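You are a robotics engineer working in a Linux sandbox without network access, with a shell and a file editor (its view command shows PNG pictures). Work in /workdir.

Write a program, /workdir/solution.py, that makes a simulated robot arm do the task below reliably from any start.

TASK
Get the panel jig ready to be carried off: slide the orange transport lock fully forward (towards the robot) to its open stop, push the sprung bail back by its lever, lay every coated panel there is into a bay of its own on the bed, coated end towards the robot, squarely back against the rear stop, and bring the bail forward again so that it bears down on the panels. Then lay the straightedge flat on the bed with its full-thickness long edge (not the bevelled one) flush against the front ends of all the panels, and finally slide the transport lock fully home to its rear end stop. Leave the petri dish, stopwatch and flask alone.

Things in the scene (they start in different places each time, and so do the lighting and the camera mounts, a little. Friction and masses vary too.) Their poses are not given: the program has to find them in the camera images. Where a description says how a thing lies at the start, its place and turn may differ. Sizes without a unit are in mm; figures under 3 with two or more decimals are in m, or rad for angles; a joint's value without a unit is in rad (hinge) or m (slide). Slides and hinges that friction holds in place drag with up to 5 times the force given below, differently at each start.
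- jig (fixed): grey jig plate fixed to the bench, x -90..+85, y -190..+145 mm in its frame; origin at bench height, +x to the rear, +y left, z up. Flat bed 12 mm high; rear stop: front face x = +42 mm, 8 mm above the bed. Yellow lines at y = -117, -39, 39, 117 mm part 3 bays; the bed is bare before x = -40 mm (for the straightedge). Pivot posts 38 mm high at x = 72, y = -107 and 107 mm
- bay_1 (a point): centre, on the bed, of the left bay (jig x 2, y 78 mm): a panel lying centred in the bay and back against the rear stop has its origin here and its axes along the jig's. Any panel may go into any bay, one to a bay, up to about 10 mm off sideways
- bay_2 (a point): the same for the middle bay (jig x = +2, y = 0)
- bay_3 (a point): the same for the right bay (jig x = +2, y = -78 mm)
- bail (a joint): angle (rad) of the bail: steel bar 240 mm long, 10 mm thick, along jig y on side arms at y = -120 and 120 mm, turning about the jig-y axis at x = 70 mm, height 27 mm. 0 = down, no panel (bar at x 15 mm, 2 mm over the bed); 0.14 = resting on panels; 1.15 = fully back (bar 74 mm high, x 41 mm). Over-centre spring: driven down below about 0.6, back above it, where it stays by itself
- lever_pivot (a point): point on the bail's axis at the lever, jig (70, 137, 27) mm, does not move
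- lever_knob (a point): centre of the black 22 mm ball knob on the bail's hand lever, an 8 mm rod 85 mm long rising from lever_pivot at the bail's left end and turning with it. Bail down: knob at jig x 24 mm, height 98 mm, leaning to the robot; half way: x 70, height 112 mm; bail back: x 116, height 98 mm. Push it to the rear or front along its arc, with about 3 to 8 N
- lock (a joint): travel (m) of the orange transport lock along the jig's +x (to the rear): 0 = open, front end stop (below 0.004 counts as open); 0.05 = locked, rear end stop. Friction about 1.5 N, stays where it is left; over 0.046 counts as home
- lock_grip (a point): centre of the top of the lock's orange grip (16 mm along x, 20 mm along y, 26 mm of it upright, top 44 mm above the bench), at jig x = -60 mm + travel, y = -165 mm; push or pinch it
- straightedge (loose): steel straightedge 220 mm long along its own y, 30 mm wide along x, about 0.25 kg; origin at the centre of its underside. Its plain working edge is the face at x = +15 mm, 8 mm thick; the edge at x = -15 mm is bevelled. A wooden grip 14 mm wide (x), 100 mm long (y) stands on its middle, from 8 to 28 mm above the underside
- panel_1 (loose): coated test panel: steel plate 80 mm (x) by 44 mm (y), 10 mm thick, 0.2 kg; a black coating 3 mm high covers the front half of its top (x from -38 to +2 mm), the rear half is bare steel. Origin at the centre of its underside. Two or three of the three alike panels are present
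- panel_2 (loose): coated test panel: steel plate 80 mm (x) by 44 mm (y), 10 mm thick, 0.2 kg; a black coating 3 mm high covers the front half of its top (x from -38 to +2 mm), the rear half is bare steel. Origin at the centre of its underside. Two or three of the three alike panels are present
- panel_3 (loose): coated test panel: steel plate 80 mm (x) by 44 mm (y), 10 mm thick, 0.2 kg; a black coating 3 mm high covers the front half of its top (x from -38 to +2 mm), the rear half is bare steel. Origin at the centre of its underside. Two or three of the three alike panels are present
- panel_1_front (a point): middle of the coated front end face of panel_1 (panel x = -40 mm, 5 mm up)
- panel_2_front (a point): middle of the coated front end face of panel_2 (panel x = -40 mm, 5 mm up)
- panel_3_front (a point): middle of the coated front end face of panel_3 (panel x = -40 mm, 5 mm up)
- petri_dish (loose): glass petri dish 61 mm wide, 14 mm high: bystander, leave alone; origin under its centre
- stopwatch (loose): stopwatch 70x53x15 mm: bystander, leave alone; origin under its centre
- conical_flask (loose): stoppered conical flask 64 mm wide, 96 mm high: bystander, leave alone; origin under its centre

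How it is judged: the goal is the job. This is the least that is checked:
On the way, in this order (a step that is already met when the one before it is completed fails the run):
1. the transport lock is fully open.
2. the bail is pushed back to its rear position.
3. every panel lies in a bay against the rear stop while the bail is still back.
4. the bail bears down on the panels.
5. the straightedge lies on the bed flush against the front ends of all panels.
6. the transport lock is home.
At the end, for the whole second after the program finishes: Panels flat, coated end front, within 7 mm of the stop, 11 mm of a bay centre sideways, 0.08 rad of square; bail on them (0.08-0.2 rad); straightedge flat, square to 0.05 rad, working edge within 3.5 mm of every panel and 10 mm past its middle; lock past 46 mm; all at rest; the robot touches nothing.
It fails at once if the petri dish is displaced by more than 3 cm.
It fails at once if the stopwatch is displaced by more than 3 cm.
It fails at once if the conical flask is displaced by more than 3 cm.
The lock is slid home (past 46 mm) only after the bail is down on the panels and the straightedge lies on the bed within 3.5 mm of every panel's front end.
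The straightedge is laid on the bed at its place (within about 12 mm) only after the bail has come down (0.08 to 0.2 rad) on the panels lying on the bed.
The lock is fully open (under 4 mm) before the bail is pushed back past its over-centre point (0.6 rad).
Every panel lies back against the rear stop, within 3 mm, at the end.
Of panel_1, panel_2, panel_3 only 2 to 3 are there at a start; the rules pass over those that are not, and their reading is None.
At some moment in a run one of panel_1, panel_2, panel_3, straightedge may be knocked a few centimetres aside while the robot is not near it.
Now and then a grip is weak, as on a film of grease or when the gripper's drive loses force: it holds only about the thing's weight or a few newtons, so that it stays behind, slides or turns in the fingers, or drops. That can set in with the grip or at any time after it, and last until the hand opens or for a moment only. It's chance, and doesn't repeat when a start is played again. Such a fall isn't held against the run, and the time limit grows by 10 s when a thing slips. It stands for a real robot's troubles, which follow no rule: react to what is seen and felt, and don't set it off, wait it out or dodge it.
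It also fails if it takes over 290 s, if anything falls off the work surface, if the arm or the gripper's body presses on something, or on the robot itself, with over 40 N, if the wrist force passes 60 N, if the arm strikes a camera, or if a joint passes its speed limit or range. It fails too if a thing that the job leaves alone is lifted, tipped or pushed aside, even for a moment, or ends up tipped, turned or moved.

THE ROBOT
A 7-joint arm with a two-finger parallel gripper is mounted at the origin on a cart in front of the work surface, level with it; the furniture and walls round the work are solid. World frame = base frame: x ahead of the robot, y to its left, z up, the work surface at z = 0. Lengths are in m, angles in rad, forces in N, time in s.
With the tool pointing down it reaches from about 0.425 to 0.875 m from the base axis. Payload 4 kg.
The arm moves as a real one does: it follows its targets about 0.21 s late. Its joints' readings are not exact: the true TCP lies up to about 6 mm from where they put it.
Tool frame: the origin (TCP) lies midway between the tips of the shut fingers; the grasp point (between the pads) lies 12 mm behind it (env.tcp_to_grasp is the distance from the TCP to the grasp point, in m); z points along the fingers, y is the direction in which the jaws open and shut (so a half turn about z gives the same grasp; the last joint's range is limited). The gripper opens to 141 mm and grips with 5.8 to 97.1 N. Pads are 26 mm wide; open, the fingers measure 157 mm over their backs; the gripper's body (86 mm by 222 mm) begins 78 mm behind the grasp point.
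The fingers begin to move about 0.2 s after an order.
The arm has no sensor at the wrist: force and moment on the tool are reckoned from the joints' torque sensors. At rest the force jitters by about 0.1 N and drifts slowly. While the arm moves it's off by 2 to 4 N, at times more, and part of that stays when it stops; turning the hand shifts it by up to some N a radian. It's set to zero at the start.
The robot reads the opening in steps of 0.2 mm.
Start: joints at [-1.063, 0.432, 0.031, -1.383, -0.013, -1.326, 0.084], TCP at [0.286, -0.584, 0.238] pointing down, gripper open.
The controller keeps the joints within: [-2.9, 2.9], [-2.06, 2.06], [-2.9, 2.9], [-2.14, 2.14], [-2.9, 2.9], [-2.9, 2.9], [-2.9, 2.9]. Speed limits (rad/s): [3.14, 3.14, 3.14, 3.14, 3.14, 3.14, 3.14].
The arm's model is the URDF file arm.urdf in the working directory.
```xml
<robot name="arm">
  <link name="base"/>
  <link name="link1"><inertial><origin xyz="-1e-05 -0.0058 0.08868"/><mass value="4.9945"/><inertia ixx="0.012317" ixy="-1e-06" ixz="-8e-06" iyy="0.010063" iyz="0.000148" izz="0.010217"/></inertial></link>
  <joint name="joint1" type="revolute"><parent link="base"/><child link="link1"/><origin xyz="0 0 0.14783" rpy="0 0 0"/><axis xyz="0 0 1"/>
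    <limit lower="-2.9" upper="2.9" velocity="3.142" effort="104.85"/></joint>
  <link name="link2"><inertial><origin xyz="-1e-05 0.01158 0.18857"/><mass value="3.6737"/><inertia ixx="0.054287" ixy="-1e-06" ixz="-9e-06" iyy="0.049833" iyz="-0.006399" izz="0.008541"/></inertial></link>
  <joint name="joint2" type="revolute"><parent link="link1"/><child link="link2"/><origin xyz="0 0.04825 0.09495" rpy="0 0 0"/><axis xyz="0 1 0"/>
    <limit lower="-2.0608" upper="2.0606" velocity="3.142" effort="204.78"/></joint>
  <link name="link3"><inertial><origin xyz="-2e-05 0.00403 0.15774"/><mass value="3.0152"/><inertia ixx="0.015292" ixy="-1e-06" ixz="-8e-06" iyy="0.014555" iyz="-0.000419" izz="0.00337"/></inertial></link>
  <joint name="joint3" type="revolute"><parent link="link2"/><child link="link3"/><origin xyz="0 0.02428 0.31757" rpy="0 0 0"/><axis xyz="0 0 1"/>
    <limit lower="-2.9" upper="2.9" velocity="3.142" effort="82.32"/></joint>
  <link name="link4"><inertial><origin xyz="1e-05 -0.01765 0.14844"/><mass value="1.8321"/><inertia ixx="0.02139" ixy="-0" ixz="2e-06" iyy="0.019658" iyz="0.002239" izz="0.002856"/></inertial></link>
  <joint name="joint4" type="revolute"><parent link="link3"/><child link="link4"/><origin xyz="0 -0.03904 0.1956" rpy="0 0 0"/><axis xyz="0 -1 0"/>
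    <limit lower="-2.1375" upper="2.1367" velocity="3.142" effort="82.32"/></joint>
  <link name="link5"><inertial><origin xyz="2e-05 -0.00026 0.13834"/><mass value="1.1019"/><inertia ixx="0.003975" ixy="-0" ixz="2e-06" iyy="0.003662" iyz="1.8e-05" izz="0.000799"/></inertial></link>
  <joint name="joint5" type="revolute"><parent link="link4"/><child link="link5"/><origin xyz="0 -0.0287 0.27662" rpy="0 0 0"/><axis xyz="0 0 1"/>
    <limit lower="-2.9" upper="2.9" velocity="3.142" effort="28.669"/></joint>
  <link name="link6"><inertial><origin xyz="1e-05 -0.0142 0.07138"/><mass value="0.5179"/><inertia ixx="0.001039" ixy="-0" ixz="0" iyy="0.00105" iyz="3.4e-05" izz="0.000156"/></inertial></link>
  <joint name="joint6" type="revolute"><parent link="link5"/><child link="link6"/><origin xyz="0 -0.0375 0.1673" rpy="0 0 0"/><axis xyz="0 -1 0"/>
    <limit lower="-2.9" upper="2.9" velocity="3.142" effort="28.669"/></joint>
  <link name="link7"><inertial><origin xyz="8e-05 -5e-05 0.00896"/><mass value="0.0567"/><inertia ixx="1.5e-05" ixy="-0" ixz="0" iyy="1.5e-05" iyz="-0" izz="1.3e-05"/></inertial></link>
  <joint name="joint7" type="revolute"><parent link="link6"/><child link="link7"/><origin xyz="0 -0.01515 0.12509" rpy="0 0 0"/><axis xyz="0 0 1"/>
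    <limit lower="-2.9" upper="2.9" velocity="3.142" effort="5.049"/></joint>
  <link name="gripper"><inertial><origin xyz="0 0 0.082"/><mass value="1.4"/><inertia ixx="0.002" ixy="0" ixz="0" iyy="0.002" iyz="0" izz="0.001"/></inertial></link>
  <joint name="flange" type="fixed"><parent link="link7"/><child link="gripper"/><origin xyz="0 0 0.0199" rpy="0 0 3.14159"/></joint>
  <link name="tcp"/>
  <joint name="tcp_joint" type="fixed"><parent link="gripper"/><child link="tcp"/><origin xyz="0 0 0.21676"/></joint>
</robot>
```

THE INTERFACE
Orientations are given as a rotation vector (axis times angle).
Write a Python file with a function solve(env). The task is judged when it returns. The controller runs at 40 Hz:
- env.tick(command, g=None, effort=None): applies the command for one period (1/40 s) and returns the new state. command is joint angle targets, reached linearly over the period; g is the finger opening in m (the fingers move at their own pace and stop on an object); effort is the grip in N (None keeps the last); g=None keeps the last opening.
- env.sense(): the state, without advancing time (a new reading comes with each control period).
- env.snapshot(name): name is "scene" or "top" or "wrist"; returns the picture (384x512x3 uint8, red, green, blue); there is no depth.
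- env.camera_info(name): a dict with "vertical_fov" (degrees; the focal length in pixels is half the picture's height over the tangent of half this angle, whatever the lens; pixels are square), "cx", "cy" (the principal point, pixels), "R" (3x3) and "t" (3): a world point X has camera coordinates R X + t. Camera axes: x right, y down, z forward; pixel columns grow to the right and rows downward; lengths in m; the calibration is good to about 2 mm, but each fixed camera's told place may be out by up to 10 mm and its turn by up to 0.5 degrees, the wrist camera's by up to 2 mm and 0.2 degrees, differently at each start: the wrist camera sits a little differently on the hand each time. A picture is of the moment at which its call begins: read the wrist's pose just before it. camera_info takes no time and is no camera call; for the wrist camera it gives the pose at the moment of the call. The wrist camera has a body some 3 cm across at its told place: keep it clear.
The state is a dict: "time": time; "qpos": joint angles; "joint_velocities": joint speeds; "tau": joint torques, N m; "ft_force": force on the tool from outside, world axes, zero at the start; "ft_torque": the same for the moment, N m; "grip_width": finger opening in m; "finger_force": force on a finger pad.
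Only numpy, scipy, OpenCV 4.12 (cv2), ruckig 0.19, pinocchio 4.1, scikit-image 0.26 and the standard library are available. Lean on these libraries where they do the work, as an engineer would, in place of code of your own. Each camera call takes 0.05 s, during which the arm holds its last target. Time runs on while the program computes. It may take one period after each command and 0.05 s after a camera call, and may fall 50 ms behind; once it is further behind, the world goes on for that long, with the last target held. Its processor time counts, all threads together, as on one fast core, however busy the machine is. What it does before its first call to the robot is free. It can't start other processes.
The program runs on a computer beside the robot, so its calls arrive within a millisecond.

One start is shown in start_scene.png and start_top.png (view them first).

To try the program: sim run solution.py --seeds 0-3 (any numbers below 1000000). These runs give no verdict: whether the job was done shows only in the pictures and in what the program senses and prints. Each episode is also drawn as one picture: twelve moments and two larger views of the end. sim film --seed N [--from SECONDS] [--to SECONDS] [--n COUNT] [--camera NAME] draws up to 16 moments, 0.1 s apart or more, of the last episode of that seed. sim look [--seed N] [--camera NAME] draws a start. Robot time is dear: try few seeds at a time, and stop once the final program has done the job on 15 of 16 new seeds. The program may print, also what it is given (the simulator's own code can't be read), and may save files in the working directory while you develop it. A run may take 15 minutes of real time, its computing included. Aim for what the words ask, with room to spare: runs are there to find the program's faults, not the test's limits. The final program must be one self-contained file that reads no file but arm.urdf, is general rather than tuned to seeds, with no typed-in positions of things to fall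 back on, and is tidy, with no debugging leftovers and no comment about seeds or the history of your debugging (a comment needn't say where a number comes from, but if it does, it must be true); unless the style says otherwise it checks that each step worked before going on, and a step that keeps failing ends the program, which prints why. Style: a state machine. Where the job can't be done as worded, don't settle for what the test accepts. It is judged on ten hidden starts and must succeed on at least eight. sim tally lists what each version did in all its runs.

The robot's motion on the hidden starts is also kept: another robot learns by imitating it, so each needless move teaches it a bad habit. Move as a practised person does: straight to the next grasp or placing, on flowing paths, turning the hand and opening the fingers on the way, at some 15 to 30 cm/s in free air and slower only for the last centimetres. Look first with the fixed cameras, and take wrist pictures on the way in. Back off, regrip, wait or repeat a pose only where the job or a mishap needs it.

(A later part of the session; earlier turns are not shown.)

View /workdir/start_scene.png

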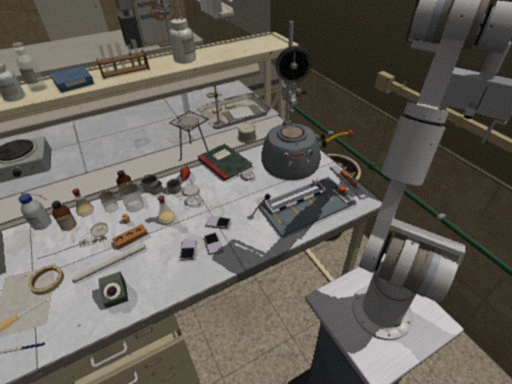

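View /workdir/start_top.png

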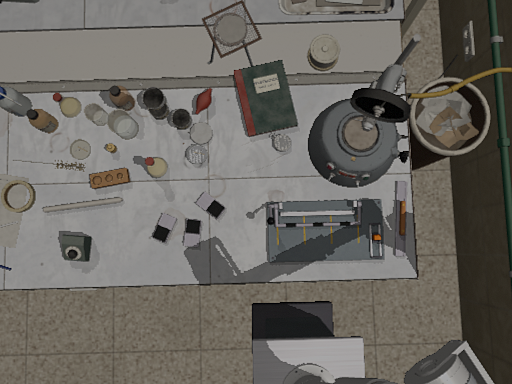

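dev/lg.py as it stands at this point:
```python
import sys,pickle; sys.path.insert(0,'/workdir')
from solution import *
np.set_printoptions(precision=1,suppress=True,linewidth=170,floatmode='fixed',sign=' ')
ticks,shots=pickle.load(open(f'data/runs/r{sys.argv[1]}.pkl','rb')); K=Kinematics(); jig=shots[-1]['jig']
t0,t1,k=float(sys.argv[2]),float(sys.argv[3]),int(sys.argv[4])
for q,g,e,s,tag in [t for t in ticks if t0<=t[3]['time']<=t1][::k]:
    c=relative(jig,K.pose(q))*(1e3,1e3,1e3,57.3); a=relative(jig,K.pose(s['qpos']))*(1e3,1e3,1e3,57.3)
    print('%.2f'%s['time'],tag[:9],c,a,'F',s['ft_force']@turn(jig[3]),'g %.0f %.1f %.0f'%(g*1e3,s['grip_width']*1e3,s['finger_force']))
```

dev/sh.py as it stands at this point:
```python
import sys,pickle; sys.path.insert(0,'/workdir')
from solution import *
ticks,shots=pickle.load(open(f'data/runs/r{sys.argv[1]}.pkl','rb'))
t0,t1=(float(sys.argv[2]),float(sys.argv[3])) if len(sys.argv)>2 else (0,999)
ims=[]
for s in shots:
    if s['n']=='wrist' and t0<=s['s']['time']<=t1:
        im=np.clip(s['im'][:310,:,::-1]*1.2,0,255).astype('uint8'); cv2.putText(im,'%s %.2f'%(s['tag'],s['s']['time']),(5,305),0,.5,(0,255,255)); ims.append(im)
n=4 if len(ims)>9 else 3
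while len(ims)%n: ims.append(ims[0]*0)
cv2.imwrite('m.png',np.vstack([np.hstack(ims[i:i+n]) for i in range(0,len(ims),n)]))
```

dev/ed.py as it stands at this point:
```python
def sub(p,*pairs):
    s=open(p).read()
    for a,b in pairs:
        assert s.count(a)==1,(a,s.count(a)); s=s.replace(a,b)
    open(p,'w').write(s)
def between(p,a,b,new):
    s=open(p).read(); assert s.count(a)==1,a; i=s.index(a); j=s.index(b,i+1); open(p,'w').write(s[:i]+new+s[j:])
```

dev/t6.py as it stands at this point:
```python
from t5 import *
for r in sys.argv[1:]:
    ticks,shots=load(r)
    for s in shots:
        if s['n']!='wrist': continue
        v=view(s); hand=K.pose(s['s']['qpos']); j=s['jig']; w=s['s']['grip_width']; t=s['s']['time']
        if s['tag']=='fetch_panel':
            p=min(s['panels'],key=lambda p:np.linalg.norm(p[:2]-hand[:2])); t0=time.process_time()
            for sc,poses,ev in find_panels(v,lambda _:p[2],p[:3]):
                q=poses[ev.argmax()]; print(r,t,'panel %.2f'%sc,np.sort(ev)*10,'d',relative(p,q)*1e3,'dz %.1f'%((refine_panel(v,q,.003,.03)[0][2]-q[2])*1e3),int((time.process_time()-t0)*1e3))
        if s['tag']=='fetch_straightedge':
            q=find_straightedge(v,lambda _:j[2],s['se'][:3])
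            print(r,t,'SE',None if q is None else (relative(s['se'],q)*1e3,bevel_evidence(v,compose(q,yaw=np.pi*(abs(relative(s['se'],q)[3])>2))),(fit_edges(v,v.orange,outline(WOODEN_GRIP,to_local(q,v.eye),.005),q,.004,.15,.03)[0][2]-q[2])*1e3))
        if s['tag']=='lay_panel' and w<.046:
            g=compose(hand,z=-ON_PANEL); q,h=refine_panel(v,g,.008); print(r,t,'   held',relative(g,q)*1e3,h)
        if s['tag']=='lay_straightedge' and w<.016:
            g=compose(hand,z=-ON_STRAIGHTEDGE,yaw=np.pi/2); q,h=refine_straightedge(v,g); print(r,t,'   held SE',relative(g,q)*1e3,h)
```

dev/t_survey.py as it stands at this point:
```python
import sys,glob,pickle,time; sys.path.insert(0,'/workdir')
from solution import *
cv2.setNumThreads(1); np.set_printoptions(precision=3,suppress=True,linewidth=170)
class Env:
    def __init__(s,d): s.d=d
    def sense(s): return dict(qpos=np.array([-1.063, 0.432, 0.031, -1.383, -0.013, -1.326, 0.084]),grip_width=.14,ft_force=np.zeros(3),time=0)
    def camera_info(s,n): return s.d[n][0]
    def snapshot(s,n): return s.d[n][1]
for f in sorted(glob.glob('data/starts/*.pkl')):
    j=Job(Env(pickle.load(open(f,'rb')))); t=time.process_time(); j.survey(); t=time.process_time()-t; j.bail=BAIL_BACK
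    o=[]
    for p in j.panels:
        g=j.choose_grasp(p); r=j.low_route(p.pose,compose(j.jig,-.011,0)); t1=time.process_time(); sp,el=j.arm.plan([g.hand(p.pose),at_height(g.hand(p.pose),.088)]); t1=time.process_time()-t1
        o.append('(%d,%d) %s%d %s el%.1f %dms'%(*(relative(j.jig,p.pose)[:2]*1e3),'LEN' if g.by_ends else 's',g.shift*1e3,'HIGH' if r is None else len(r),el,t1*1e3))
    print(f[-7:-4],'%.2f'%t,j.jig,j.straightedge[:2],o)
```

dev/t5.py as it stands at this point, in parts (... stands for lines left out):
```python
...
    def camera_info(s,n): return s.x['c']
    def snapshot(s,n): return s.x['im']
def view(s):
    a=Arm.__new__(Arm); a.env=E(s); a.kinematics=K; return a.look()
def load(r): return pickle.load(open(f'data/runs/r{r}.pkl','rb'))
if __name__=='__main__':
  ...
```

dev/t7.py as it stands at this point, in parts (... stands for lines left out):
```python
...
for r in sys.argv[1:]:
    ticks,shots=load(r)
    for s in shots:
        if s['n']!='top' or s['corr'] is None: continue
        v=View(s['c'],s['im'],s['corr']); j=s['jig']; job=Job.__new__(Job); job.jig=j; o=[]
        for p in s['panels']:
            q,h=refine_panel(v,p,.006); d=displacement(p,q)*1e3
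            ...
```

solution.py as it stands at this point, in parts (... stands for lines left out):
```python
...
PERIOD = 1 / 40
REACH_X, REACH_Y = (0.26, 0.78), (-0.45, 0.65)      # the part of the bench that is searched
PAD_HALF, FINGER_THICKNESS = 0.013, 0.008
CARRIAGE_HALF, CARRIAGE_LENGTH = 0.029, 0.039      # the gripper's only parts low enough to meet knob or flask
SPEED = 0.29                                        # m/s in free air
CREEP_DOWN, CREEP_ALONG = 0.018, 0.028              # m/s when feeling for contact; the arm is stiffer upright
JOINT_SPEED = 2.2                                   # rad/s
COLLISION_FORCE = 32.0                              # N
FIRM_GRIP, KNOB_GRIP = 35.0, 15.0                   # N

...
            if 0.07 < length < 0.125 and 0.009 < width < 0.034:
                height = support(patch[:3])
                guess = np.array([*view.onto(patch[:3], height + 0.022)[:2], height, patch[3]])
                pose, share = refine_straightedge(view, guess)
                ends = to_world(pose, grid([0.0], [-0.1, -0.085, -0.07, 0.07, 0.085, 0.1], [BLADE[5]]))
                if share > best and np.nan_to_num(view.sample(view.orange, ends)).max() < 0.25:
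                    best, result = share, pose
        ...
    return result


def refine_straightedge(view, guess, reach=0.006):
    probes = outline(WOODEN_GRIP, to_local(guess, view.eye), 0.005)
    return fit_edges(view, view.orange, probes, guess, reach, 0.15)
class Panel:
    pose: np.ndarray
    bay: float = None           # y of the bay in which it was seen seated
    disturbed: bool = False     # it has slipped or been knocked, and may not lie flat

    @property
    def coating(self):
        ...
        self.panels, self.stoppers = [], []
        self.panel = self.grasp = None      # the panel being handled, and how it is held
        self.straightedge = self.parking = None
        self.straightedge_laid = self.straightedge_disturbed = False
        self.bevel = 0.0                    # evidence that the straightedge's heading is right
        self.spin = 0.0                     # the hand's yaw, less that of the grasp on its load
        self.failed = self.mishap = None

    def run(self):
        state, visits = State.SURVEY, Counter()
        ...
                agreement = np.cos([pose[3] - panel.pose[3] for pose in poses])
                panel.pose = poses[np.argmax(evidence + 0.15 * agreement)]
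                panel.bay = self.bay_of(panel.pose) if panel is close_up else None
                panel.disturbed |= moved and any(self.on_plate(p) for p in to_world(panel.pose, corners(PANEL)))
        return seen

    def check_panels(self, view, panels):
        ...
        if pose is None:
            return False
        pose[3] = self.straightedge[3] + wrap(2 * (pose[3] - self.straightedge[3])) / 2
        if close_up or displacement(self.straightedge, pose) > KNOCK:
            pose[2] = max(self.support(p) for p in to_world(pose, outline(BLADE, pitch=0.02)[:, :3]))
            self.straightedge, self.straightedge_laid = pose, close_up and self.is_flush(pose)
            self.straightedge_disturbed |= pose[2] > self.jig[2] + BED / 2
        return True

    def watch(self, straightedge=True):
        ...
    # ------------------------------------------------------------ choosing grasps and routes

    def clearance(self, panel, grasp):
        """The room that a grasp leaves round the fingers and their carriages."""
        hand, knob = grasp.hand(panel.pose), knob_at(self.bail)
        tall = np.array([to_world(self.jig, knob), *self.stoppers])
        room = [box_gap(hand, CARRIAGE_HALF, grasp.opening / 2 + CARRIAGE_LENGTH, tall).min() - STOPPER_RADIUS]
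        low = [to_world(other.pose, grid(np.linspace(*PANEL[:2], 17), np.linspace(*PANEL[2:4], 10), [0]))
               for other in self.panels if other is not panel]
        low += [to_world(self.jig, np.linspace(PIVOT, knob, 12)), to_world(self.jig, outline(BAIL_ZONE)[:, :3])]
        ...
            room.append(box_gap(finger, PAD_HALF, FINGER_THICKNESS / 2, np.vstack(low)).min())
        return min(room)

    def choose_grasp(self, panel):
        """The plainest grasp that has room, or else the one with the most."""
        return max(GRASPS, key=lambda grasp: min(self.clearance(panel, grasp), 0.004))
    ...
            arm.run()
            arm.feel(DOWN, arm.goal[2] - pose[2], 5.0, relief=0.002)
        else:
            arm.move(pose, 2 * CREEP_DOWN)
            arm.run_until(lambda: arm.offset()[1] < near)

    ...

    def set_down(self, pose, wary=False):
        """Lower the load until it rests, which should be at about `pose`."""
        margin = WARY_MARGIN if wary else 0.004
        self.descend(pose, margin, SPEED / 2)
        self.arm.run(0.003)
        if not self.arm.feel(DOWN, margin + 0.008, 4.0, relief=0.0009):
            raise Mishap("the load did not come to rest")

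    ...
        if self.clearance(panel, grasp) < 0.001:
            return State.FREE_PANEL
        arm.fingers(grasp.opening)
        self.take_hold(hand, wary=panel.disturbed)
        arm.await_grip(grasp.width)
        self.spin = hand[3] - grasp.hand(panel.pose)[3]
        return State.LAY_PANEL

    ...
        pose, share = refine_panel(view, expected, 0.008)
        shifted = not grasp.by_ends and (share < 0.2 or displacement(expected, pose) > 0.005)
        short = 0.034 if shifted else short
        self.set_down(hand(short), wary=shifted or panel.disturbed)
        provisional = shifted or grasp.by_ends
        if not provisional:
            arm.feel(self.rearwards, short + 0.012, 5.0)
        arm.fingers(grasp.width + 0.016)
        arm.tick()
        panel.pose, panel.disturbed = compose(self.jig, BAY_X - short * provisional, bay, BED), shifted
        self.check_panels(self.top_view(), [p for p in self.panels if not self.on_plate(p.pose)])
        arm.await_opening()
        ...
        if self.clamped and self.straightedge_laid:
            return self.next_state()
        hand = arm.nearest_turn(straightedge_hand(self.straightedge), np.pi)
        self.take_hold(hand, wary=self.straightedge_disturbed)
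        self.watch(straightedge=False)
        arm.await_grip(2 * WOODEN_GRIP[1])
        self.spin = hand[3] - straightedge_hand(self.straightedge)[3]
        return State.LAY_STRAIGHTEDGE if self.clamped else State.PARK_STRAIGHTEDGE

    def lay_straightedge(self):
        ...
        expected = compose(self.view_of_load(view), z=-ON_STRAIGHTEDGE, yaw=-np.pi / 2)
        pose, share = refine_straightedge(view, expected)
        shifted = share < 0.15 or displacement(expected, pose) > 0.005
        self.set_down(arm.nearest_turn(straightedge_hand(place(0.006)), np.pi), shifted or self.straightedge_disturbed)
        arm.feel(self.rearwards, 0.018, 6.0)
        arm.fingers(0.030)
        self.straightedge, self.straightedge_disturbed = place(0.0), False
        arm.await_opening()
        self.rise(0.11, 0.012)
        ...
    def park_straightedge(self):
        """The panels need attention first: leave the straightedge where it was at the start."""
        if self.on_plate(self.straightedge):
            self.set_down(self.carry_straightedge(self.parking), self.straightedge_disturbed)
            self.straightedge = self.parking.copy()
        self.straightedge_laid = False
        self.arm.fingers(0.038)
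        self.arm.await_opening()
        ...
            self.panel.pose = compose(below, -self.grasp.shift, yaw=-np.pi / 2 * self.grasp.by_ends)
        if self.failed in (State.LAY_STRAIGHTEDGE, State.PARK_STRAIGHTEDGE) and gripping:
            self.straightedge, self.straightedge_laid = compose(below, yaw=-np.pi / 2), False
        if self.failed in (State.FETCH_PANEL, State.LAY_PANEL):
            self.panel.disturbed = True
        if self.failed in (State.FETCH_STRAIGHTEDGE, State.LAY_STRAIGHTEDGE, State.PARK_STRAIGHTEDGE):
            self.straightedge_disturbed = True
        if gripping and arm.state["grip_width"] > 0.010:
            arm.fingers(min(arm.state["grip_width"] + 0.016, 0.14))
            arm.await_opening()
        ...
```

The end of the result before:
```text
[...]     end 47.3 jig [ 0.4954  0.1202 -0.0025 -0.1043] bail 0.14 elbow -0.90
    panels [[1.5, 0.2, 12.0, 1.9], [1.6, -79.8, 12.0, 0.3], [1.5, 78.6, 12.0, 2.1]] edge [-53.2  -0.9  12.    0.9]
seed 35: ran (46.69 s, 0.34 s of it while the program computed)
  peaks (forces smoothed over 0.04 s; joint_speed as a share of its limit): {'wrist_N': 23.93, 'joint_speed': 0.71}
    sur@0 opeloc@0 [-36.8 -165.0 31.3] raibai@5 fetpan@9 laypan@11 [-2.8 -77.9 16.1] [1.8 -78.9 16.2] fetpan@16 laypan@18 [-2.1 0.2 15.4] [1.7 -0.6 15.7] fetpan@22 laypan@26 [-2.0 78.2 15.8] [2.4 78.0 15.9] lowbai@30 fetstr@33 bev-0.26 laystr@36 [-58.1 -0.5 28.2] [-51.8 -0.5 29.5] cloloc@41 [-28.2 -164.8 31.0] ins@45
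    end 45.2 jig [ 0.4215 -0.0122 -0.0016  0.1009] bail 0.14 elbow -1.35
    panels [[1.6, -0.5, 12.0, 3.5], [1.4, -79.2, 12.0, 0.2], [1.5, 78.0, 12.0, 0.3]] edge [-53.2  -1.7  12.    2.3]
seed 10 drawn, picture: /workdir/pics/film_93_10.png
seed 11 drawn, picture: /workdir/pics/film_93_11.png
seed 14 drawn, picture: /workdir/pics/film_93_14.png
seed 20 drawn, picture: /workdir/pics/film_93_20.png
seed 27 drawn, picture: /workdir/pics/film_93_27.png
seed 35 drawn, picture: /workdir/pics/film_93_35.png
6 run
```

```bash
cd /workdir; python dev/lg.py 10 10.2 11.7 3; python dev/lg.py 11 18.5 19.3 2; python dev/lg.py 11 34.6 35.3 2; python dev/lg.py 11 41.6 42.6 2; python dev/sh.py 10 8 20; cp m.png m1.png; python dev/sh.py 11 30 50; cp m.png m2.png;  python dev/sh.py 14 28 40; python -c "
import cv2,numpy as np
a=[cv2.imread(f) for f in ('m1.png','m2.png','m.png')]
cv2.imwrite('m.png',np.vstack([x[:,:1536] for x in a]))"; python dev/t7.py 14 >o.txt; cat o.txt; cp m.png m3.png; python -c "
import cv2,numpy as np
"; python dev/sh.py 14 28 40; python -c "
import cv2,numpy as np
a=[cv2.imread(f) for f in ('m1.png','m2.png','m.png')]
cv2.imwrite('m.png',np.vstack([x[:,:1536] for x in a]))"
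```

View /workdir/m.png

```text
10.21 fetch_pan [  64.7  213.7  122.5   27.0] [  80.2  194.7  141.4   19.9] F [ 0.9 -2.4 -0.5] g 66 66.1 0
10.33 fetch_pan [  64.2  214.4  115.1   27.2] [  69.3  211.4  135.1   25.0] F [ 1.2 -1.8 -0.2] g 66 66.1 0
10.41 fetch_pan [  64.3  213.8  105.7   26.6] [  66.5  214.5  130.1   26.3] F [ 0.7 -1.4  0.8] g 66 66.1 0
10.48 fetch_pan [  64.3  213.3   91.9   26.1] [  65.1  215.8  122.7   26.8] F [ 0.9 -1.9  0.2] g 66 66.1 0
10.56 fetch_pan [  64.3  213.3   73.3   26.1] [  64.8  215.6  112.8   26.8] F [ 0.8 -2.7  0.2] g 66 66.1 0
10.63 fetch_pan [  64.3  213.3   54.0   26.1] [  64.5  215.4   99.6   26.6] F [ 1.4 -2.4  0.4] g 66 66.1 0
10.71 fetch_pan [  64.3  213.3   37.7   26.1] [  64.2  215.3   83.8   26.5] F [ 1.5 -3.0  0.5] g 66 66.1 0
10.78 fetch_pan [  64.3  213.3   24.0   26.1] [  64.0  215.1   67.0   26.5] F [ 1.9 -3.1  1.6] g 66 66.1 0
10.86 fetch_pan [  64.3  213.3   14.5   26.1] [  63.8  215.0   50.8   26.4] F [ 1.2 -3.4  0.3] g 66 66.1 0
10.93 fetch_pan [  64.3  213.3    8.8   26.1] [  63.5  214.8   36.5   26.4] F [ 0.7 -2.9  0.1] g 66 66.1 0
11.01 fetch_pan [  64.3  213.3    5.3   26.1] [  63.4  214.8   25.1   26.4] F [ 0.7 -2.6  0.6] g 66 66.1 0
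11.08 fetch_pan [  64.3  213.3    3.2   26.1] [  63.4  214.8   16.7   26.3] F [ 0.3 -2.8 -0.2] g 66 66.1 0
11.16 fetch_pan [  64.3  213.3    3.0   26.1] [  63.6  214.6   10.9   26.3] F [ 1.0 -2.4  0.0] g 0 66.1 0
11.23 fetch_pan [  64.3  213.3   10.5   26.1] [  65.2  215.0    9.3   25.9] F [-2.6  0.6 15.9] g 0 66.1 0
11.31 fetch_pan [  64.3  213.3   10.5   26.1] [  65.8  214.7    9.1   26.0] F [-3.1 -0.0 15.1] g 0 66.1 0
11.38 fetch_pan [  64.3  213.3   10.5   26.1] [  65.8  214.7    9.1   26.1] F [-2.6 -0.1 14.4] g 0 60.2 0
11.46 fetch_pan [  64.3  213.3   10.5   26.1] [  65.8  214.7    9.2   26.1] F [-1.5  0.6 13.9] g 0 50.6 0
11.53 fetch_pan [  64.3  213.3   10.5   26.1] [  65.8  214.1    9.4   26.2] F [-0.5 -2.5 23.4] g 0 40.3 19
11.61 recover [  64.3  213.3   10.5   26.1] [  65.9  214.2    9.7   26.2] F [ 0.8 -2.6 15.4] g 55 38.8 40
11.68 recover [  64.3  213.3   10.5   26.1] [  65.9  214.2    9.7   26.2] F [ 0.8 -2.6 15.4] g 55 38.8 40
18.50 fetch_pan [ 59.5 409.1   6.3 -29.9] [ 60.4 408.9   8.6 -30.0] F [ 1.6 -0.5  0.1] g 0 66.1 0
18.55 fetch_pan [ 59.5 409.1   6.3 -29.9] [ 60.5 408.8   7.9 -30.0] F [ 1.6 -0.6  0.1] g 0 62.9 0
18.60 fetch_pan [ 59.5 409.1   6.3 -29.9] [ 60.5 408.7   7.5 -30.0] F [ 1.6 -0.5  0.2] g 0 57.2 0
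18.65 fetch_pan [ 59.5 409.1   6.3 -29.9] [ 60.4 408.6   7.2 -30.0] F [ 1.6 -0.5  0.2] g 0 50.6 0
18.70 fetch_pan [ 59.5 409.1   6.3 -29.9] [ 60.6 408.7   7.0 -30.0] F [ 2.7  0.8  0.0] g 0 43.8 9
18.75 fetch_pan [ 59.5 409.1   6.3 -29.9] [ 60.5 408.6   7.0 -30.0] F [ 1.6 -0.5  1.7] g 0 43.4 35
18.80 lay_panel [ 59.5 409.1   6.4 -29.9] [ 60.5 408.6   7.0 -30.0] F [ 1.7 -0.5  1.3] g 0 43.4 35
18.85 lay_panel [ 59.5 409.1   7.5 -29.9] [ 60.5 408.6   7.0 -30.0] F [ 1.8 -0.4  1.5] g 0 43.4 35
18.90 lay_panel [ 59.5 409.1  10.2 -29.9] [ 60.5 408.7   7.0 -30.0] F [ 1.9 -0.4  1.5] g 0 43.6 20
18.95 lay_panel [ 59.5 409.1  15.1 -29.9] [ 60.5 408.7   7.0 -30.0] F [ 2.0 -0.3  1.3] g 0 43.8 10
19.00 lay_panel [ 59.5 409.1  21.4 -29.9] [ 60.4 408.6   7.0 -30.0] F [ 2.6  0.3  0.4] g 0 43.8 10
19.05 lay_panel [ 59.5 409.1  28.3 -29.9] [ 59.1 407.8   7.1 -30.0] F [ 2.2  0.1 -1.6] g 0 43.8 10
19.10 lay_panel [ 59.4 409.0  34.8 -29.9] [ 57.2 406.5   9.0 -30.1] F [ 1.2 -0.4 -2.1] g 0 43.6 10
19.15 lay_panel [ 59.1 408.0  40.2 -29.8] [ 56.4 405.7  13.1 -30.1] F [ 1.5 -0.4 -3.2] g 0 39.0 10
19.20 recover [ 59.1 407.9  40.3 -29.8] [ 56.5 405.7  18.8 -30.1] F [ 2.3  0.1 -1.1] g 55 33.7 0
19.25 recover [ 58.9 407.2  40.9 -29.8] [ 57.7 406.5  25.3 -30.0] F [ 2.6  0.0  0.7] g 55 19.5 0
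19.30 recover [ 58.5 405.8  42.2 -29.6] [ 58.7 407.4  30.5 -29.9] F [ 2.3  0.4  1.2] g 55 7.4 0
34.60 lay_strai [ 111.0 -236.2   19.1   -7.4] [ 111.1 -235.6   19.6   -7.5] F [ 1.5  0.2  2.7] g 0 13.8 35
34.65 lay_strai [ 111.0 -236.2   19.5   -7.4] [ 111.1 -235.6   19.6   -7.5] F [ 1.6  0.3  3.0] g 0 13.8 35
34.70 lay_strai [ 111.0 -236.2   21.3   -7.4] [ 111.1 -235.6   19.6   -7.4] F [ 1.6  0.5  3.1] g 0 13.8 35
34.75 lay_strai [ 111.0 -236.2   25.2   -7.4] [ 111.1 -235.6   19.6   -7.4] F [ 1.7  0.3  2.1] g 0 13.8 19
34.80 lay_strai [ 111.0 -236.2   31.2   -7.4] [ 111.1 -235.6   19.6   -7.4] F [ 1.8  0.5  2.3] g 0 13.8 17
34.85 lay_strai [ 111.0 -236.2   39.0   -7.4] [ 111.1 -235.6   19.6   -7.4] F [ 1.8  0.1  1.2] g 0 13.8 17
34.90 lay_strai [ 111.0 -236.2   47.6   -7.4] [ 110.0 -235.1   20.5   -7.4] F [ 3.0  0.2 -2.4] g 0 13.8 17
34.95 lay_strai [ 110.5 -236.2   56.1   -7.4] [ 107.6 -234.3   24.0   -7.5] F [ 1.6  0.7 -2.2] g 0 13.8 17
35.00 lay_strai [ 108.8 -236.1   63.7   -7.4] [ 106.1 -233.9   30.1   -7.5] F [-0.0  1.2 -0.1] g 0 10.5 0
35.05 recover [ 108.7 -236.1   63.8   -7.4] [ 107.0 -234.8   37.8   -7.5] F [ 2.1  1.3  0.5] g 26 3.7 0
35.10 recover [ 108.0 -236.1   64.6   -7.4] [ 108.5 -235.8   45.8   -7.5] F [ 2.0  0.7  1.8] g 26 1.3 0
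35.15 recover [ 106.5 -236.1   66.3   -7.4] [ 110.0 -236.5   52.2   -7.5] F [ 1.7  1.4  1.7] g 26 0.6 0
35.20 recover [ 104.7 -236.1   68.5   -7.4] [ 110.0 -236.6   56.8   -7.4] F [ 2.3  1.0  1.5] g 26 0.4 0
35.25 recover [ 103.1 -236.1   70.4   -7.4] [ 108.9 -236.1   60.1   -7.4] F [ 2.1  1.1  0.5] g 26 3.5 0
35.30 recover [ 102.3 -236.1   71.4   -7.4] [ 107.8 -235.8   63.2   -7.4] F [ 2.1  0.8  0.9] g 26 9.2 0
41.60 lay_strai [-53.7   5.0  40.2 -91.7] [-53.7   5.1  43.8 -91.7] F [-0.7 -0.6 -1.3] g 0 13.8 35
41.65 lay_strai [-53.7   5.0  39.3 -91.7] [-53.7   5.1  42.9 -91.7] F [-0.7 -0.6 -1.3] g 0 13.8 35
41.70 lay_strai [-53.7   5.0  38.4 -91.7] [-53.7   5.1  42.0 -91.7] F [-0.8 -0.6 -1.4] g 0 13.8 35
41.75 lay_strai [-53.7   5.0  37.5 -91.7] [-53.7   5.0  41.1 -91.7] F [-0.6 -0.6 -1.4] g 0 13.8 35
41.80 lay_strai [-53.7   5.0  36.6 -91.7] [-53.7   5.0  40.2 -91.7] F [-0.5 -0.6 -1.3] g 0 13.8 35
41.85 lay_strai [-53.7   5.0  35.7 -91.7] [-53.7   5.0  39.3 -91.7] F [-0.7 -0.4 -1.2] g 0 13.8 35
41.90 lay_strai [-53.7   5.0  34.8 -91.7] [-53.7   5.0  38.4 -91.7] F [-0.5 -0.3 -1.0] g 0 13.8 35
41.95 lay_strai [-53.7   5.0  33.9 -91.7] [-53.7   5.0  37.5 -91.7] F [-0.6 -0.3 -1.1] g 0 13.8 35
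42.00 lay_strai [-53.7   5.0  33.0 -91.7] [-53.7   5.0  36.6 -91.7] F [-0.7 -0.1 -1.1] g 0 13.8 35
42.05 lay_strai [-53.7   5.0  32.1 -91.7] [-53.7   5.0  35.7 -91.7] F [-0.7  0.0 -1.3] g 0 13.8 35
42.10 lay_strai [-53.7   5.0  31.2 -91.7] [-53.7   5.0  34.7 -91.7] F [-0.6  0.0 -1.3] g 0 13.8 35
42.15 lay_strai [-53.7   5.0  30.3 -91.7] [-53.7   5.0  33.8 -91.7] F [-0.8  0.1 -1.3] g 0 13.8 35
42.20 lay_strai [-53.7   5.0  29.4 -91.7] [-53.7   5.0  33.0 -91.7] F [-0.7  0.1 -0.3] g 0 13.8 35
42.25 lay_strai [-53.7   5.0  28.5 -91.7] [-53.6   5.0  32.1 -91.7] F [-0.6  0.6  1.8] g 0 13.8 35
42.30 lay_strai [-53.7   5.0  33.0 -91.7] [-53.6   5.1  32.0 -91.7] F [-2.2  3.0 22.3] g 0 13.8 35
42.35 lay_strai [-53.2   5.0  33.0 -91.7] [-53.6   5.1  32.0 -91.7] F [-4.3  5.2 31.7] g 0 13.8 35
42.40 recover [-53.3   5.2  33.0 -91.7] [-53.6   5.0  32.0 -91.7] F [-4.3  5.6 30.2] g 30 13.8 35
42.45 recover [-53.3   5.2  33.0 -91.7] [-53.6   5.0  32.0 -91.7] F [-3.7  5.2 28.0] g 30 13.8 35
42.50 recover [-53.3   5.2  33.0 -91.7] [-53.6   5.0  32.0 -91.7] F [-2.8  5.5 24.6] g 30 13.8 35
42.55 recover [-53.3   5.2  33.0 -91.7] [-53.5   4.8  32.0 -91.7] F [-1.2  4.4 20.1] g 30 13.8 35
42.60 recover [-53.3   5.2  33.0 -91.7] [-53.5   3.6  31.5 -91.5] F [-0.8 -1.3  0.1] g 30 16.9 0
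Traceback (most recent call last):
  File "/workdir/dev/t7.py", line 14, in <module>
    q=find_straightedge(v,job.support,s['se'][:3])
                                      ~~~~~~~^^^^
TypeError: 'NoneType' object is not subscriptable
```

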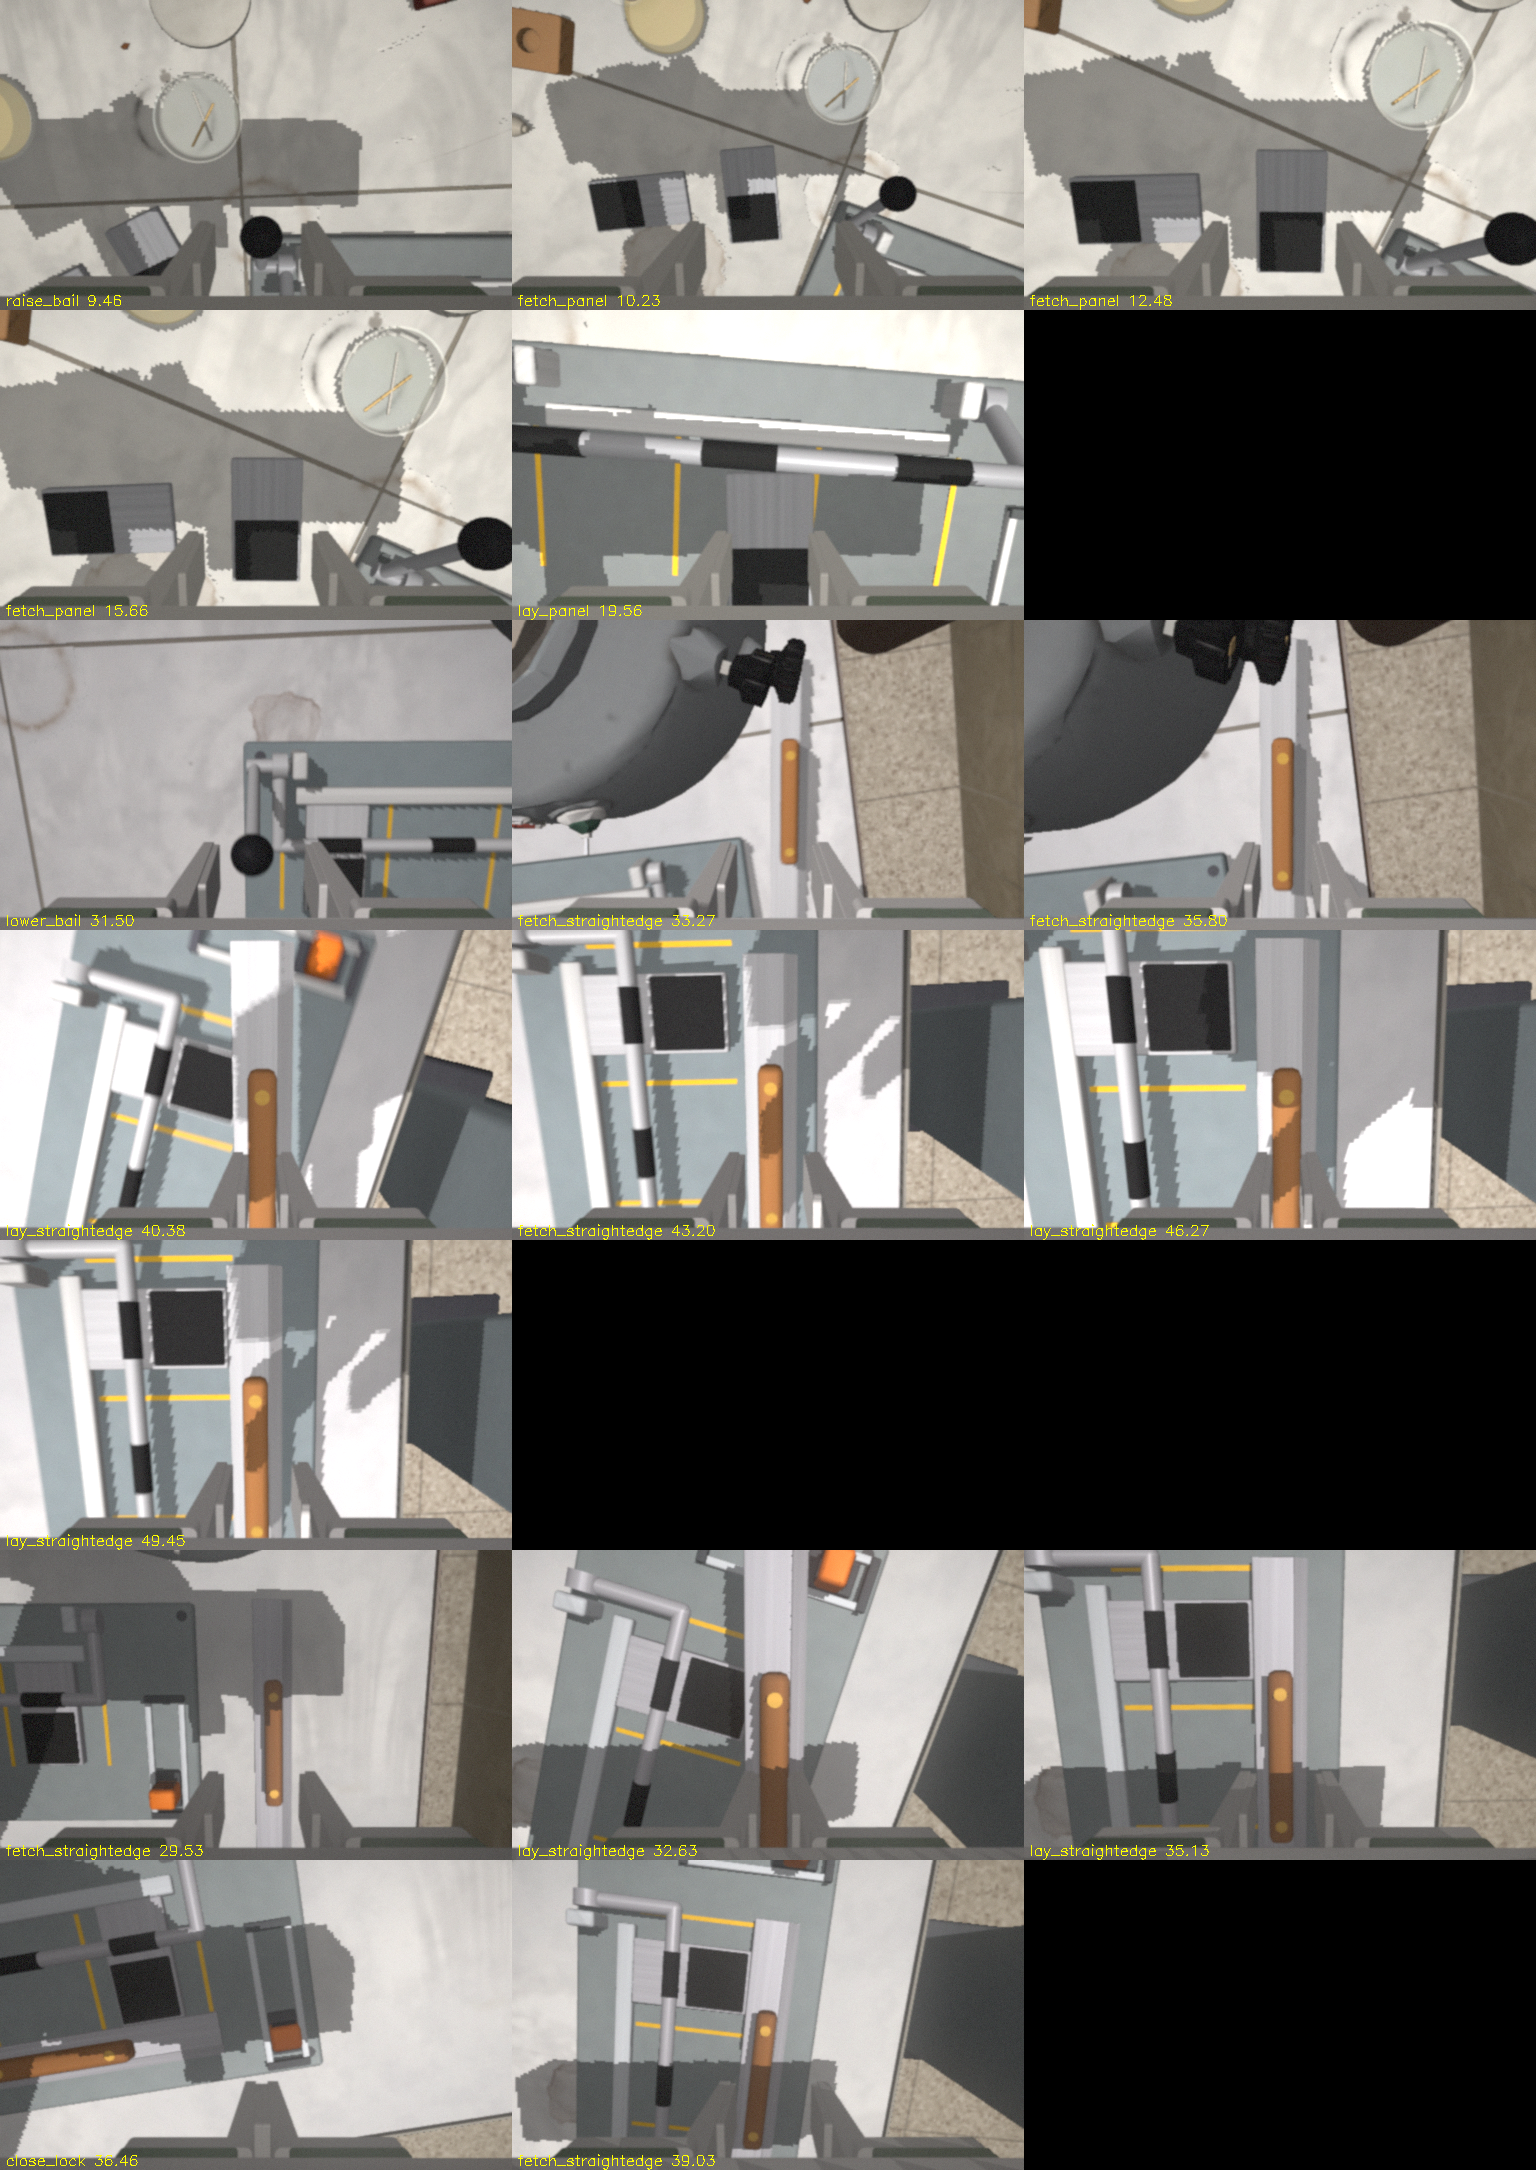

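```bash
cd /workdir; python - <<'E'
import sys; sys.path.insert(0,'dev')
from ed import *
P='solution.py'
sub(P,('''        tall = np.array([to_world(self.jig, knob), *self.stoppers])
        room = [box_gap(hand, CARRIAGE_HALF, grasp.opening / 2 + CARRIAGE_LENGTH, tall).min() - STOPPER_RADIUS]
''','''        room = [box_gap(hand, BODY_HALF_X, BODY_HALF_Y, to_world(self.jig, knob)) - KNOB_RADIUS]
        room += [box_gap(hand, BODY_HALF_X, grasp.opening / 2 + CARRIAGE_LENGTH, stopper) - STOPPER_RADIUS
                 for stopper in self.stoppers]
'''),
("round the fingers and their carriages.","round the gripper's body and its fingers."),
("CARRIAGE_HALF, CARRIAGE_LENGTH = 0.029, 0.039      # the gripper's only parts low enough to meet knob or flask\n",
 "BODY_HALF_X, BODY_HALF_Y = 0.029, 0.111             # the gripper's underside, which can meet the knob\nCARRIAGE_LENGTH = 0.039                             # beyond each pad: all that is low enough to meet a flask\n"),
("CREEP_DOWN, CREEP_ALONG = 0.018, 0.028","CREEP_DOWN, CREEP_ALONG = 0.015, 0.028"),("COLLISION_FORCE = 32.0","COLLISION_FORCE = 38.0"),
("arm.move(pose, 2 * CREEP_DOWN)","arm.move(pose, 0.035)"),
("margin = WARY_MARGIN if wary else 0.004","margin = WARY_MARGIN if wary else 0.0035"),("margin + 0.008, 4.0, relief","margin + 0.008, 3.5, relief"),
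("                pose, share = refine_straightedge(view, guess)\n","                pose, share = refine_straightedge(view, slide_to_ends(view, guess))\n"),
("def refine_straightedge(",'''def slide_to_ends(view, pose):
    """Shift a straightedge along itself to fit its grip's ends, one of which may be hidden."""
    offsets = np.arange(-0.02, 0.0201, 0.001)
    votes = -np.abs(offsets)
    for end in (-1, 1):
        probes = np.array([(x, end * WOODEN_GRIP[3], 0.022, 0, end, 0) for x in (-0.003, 0, 0.003)])
        votes = votes + np.nan_to_num(steps_across(view, view.orange, pose, probes, end * offsets)[0]).mean(axis=0)
    return compose(pose, y=offsets[votes.argmax()])


def refine_straightedge('''),
("if close_up or displacement(self.straightedge, pose) > KNOCK:","if close_up or np.linalg.norm(relative(self.straightedge, pose) * (1, 0.6, 0, 0.06)) > KNOCK:"),
("            self.straightedge_disturbed |= pose[2] > self.jig[2] + BED / 2\n",""),
("                panel.disturbed |= moved and any(self.on_plate(p) for p in to_world(panel.pose, corners(PANEL)))\n",""),
("    disturbed: bool = False     # it has slipped or been knocked, and may not lie flat\n",""),
("self.straightedge_laid = self.straightedge_disturbed = False","self.straightedge_laid = False"),
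("        self.failed = self.mishap = None\n","        self.wary = False                   # the load may not lie flat, so its height is felt for\n        self.failed = self.mishap = None    # the state that failed since the last grasp, and why\n"),
("    def choose_grasp(",'''    def may_be_perched(self, pose, box, others, lane_x):
        """Whether a thing lies neither clear of the jig nor on the bed's bare lane, or over a panel."""
        rim = to_world(pose, outline(box)[:, :3])
        x, y, _ = to_local(self.jig, rim).T
        on_lane = np.all((x > PLATE_X[0]) & (x < lane_x) & (np.abs(y) < PLATE_Y[1]))
        inset = [box_gap(other.pose, PANEL[1] - 0.004, PANEL[3] - 0.004, rim).min() for other in others]
        return (any(map(self.on_plate, rim)) and not on_lane) or 0.0 in inset

    def choose_grasp('''),
('''        self.take_hold(hand, wary=panel.disturbed)
        arm.await_grip(grasp.width)
''','''        others = [other for other in self.panels if other is not panel]
        self.wary = self.failed is State.FETCH_PANEL or self.may_be_perched(panel.pose, PANEL, others, STOP_X[0] + 0.003)
        self.take_hold(hand, wary=self.wary)
        arm.await_grip(grasp.width)
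        self.failed = None
'''),
("wary=shifted or panel.disturbed)","shifted or self.wary)"),
("panel.pose, panel.disturbed = compose(self.jig, BAY_X - short * provisional, bay, BED), shifted","panel.pose = compose(self.jig, BAY_X - short * provisional, bay, BED)"),
("        self.take_hold(hand, wary=self.straightedge_disturbed)\n","        self.wary = (self.failed is State.FETCH_STRAIGHTEDGE\n                     or self.may_be_perched(self.straightedge, BLADE, self.panels, 0.0))\n        self.take_hold(hand, wary=self.wary)\n"),
("        arm.await_grip(2 * WOODEN_GRIP[1])\n","        arm.await_grip(2 * WOODEN_GRIP[1])\n        self.failed = None\n"),
("shifted or self.straightedge_disturbed)","shifted or self.wary)"),
("self.straightedge, self.straightedge_disturbed = place(0.0), False","self.straightedge = place(0.0)"),
("self.carry_straightedge(self.parking), self.straightedge_disturbed)","self.carry_straightedge(self.parking), self.wary)"),
('''        if self.failed in (State.FETCH_PANEL, State.LAY_PANEL):
            self.panel.disturbed = True
        if self.failed in (State.FETCH_STRAIGHTEDGE, State.LAY_STRAIGHTEDGE, State.PARK_STRAIGHTEDGE):
            self.straightedge_disturbed = True
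''',''),
)
sub('dev/t5.py',("return a.look()","return a.look(s['n'],s['corr'] if s['n']=='top' else None)"))
sub('dev/t7.py',("s['corr'] is None","s['se'] is None"),("View(s['c'],s['im'],s['corr'])","view(s)"))
E
python dev/t7.py 14 11 | cut -c1-200; python dev/t6.py 10 11 14 20 27 35 | grep SE; python dev/t_survey.py | grep -c LEN;  python dev/t_survey.py | grep  LEN | cut -c1-180
```

```text
14 raise_bail     8.6 0/0.0[] 0/0.0[] SE [-0.1 -0.2  0.0  0.7]
14 lay_panel     15.2 0/0.0[] 0/1.0 SE [-1.0 -0.3  0.0 16.9]
14 lay_panel     23.5 2/0.9 0/0.0[] SE [-0.1 -0.3  0.0  2.7]
14 lower_bail    26.3 2/1.0 1/0.7 SE [-0.2 -0.3  0.0  5.5]
14 lower_bail    27.3 2/1.0 1/1.0 SE [-0.2 -0.2  0.0  5.8]
14 fetch_straig  30.7 2/1.0 1/1.0 SE None
14 close_lock    37.1 2/1.0 1/1.0 SE [  0.3 -14.2   0.0   4.3]
14 close_lock    40.9 2/1.0 1/1.0 SE [ 0.1 -5.1 -0.0 -5.3]
14 inspect       43.4 0/0.0[] 1/1.0 SE [ 0.2 -5.8 -0.0 -7.7]
14 end           43.5 0/0.0[] 1/1.0 SE [ 0.2 -5.8 -0.0 -6.6]
11 raise_bail     8.2 0/0.0[] 0/1.0 SE [-0.1  0.1 -0.0  0.3]
11 lay_panel     14.4 0/0.0[] 0/1.0 SE [-0.6  1.0  0.0 24.6]
11 lay_panel     27.3 2/1.0 0/0.0[] SE [ 22.2 -47.7   0.0 -18.0]
11 lower_bail    30.1 1/1.0 1/0.7 SE [ 22.2 -47.4   0.0 -17.3]
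11 lower_bail    31.1 2/1.0 2/0.6 SE [ 22.3 -47.5   0.0 -17.1]
11 fetch_straig  34.5 2/1.0 2/1.0 SE None
11 fetch_straig  38.1 2/1.0 2/1.0 SE None
11 fetch_straig  45.5 0/0.0[] 6/0.4[('0.39', '80', '0.60')] SE None
11 close_lock    51.4 2/1.0 2/1.0 SE [-0.2 -1.6  0.0 -0.0]
11 inspect       53.9 2/0.8 2/1.0 SE [-0.3 -4.6  0.0 -7.0]
11 end           54.0 2/0.8 2/1.0 SE [-0.3 -4.6  0.0 -6.9]
10 34.8583 SE (array([-0.6,  3.2, -0.0, 25.6]), np.float32(0.17305231), np.float64(-34.44590693553531))
10 38.0083    held SE [ 1.3  0.5 -0.0 -3.0] 0.391304347826087
11 33.275 SE (array([-1.8,  1.9, -0.0, 18.1]), np.float32(1.0541689), np.float64(-53.72756616409155))
11 35.8 SE (array([ -0.4,  -1.9,  -0.0, -10.1]), np.float32(0.33397627), np.float64(-25.39796968779179))
11 40.375    held SE [-0.3 -0.5 -0.0  0.3] 0.391304347826087
11 43.2 SE (array([ -0.4,   0.9, -12.0,   2.8]), np.float32(0.060214996), np.float64(-7.638312850241812))
11 46.275    held SE [-0.7 -1.1 -0.0  7.7] 0.5217391304347826
14 29.5333 SE (array([-2.2, -4.9, -0.0, 16.2]), np.float32(-0.098742485), np.float64(-14.589391069311413))
14 32.6333    held SE [ 0.2 -0.0 -0.0 -6.0] 0.2608695652173913
14 39.0333 SE (array([  2.5,   7.3, -12.0,  -1.6]), np.float32(0.16677547), np.float64(-10.792123094124584))
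20 28.7667 SE (array([ 3.0,  3.8, -0.0, 28.5]), np.float32(0.039914608), np.float64(-15.521770588161901))
20 31.8917    held SE [ 0.2 -0.0 -0.0  0.4] 0.34782608695652173
27 37.0417 SE (array([-3.0, -4.3, -0.0, 61.0]), np.float32(-0.15882516), np.float64(-15.864871281776695))
27 40.1917    held SE [-1.4 -0.3 -0.0 17.0] 0.391304347826087
35 35.0667 SE (array([-1.2, -5.0, -0.0, 20.6]), np.float32(-0.25780177), np.float64(-14.895942364544862))
35 38.2417    held SE [ 0.5 -0.1 -0.0 -4.9] 0.391304347826087
3
001 0.62 [ 0.454 -0.019  0.     0.129] [ 0.431 -0.268] ['(93,232) LEN0 1 el0.0 0ms', '(97,357) s0 1 el0.0 0ms']
010 0.52 [ 0.501  0.133  0.    -0.078] [ 0.459 -0.209] ['(54,217) LEN0 1 el0.0 0ms', '(13,301) s0 1 el0.0 0ms']
024 0.63 [0.463 0.056 0.    0.104] [ 0.451 -0.186] ['(42,350) s0 1 el0.0 3ms', '(91,232) LEN0 1 el0.0 0ms', '(-70,233) s0 0 el-0.0 1ms']
```

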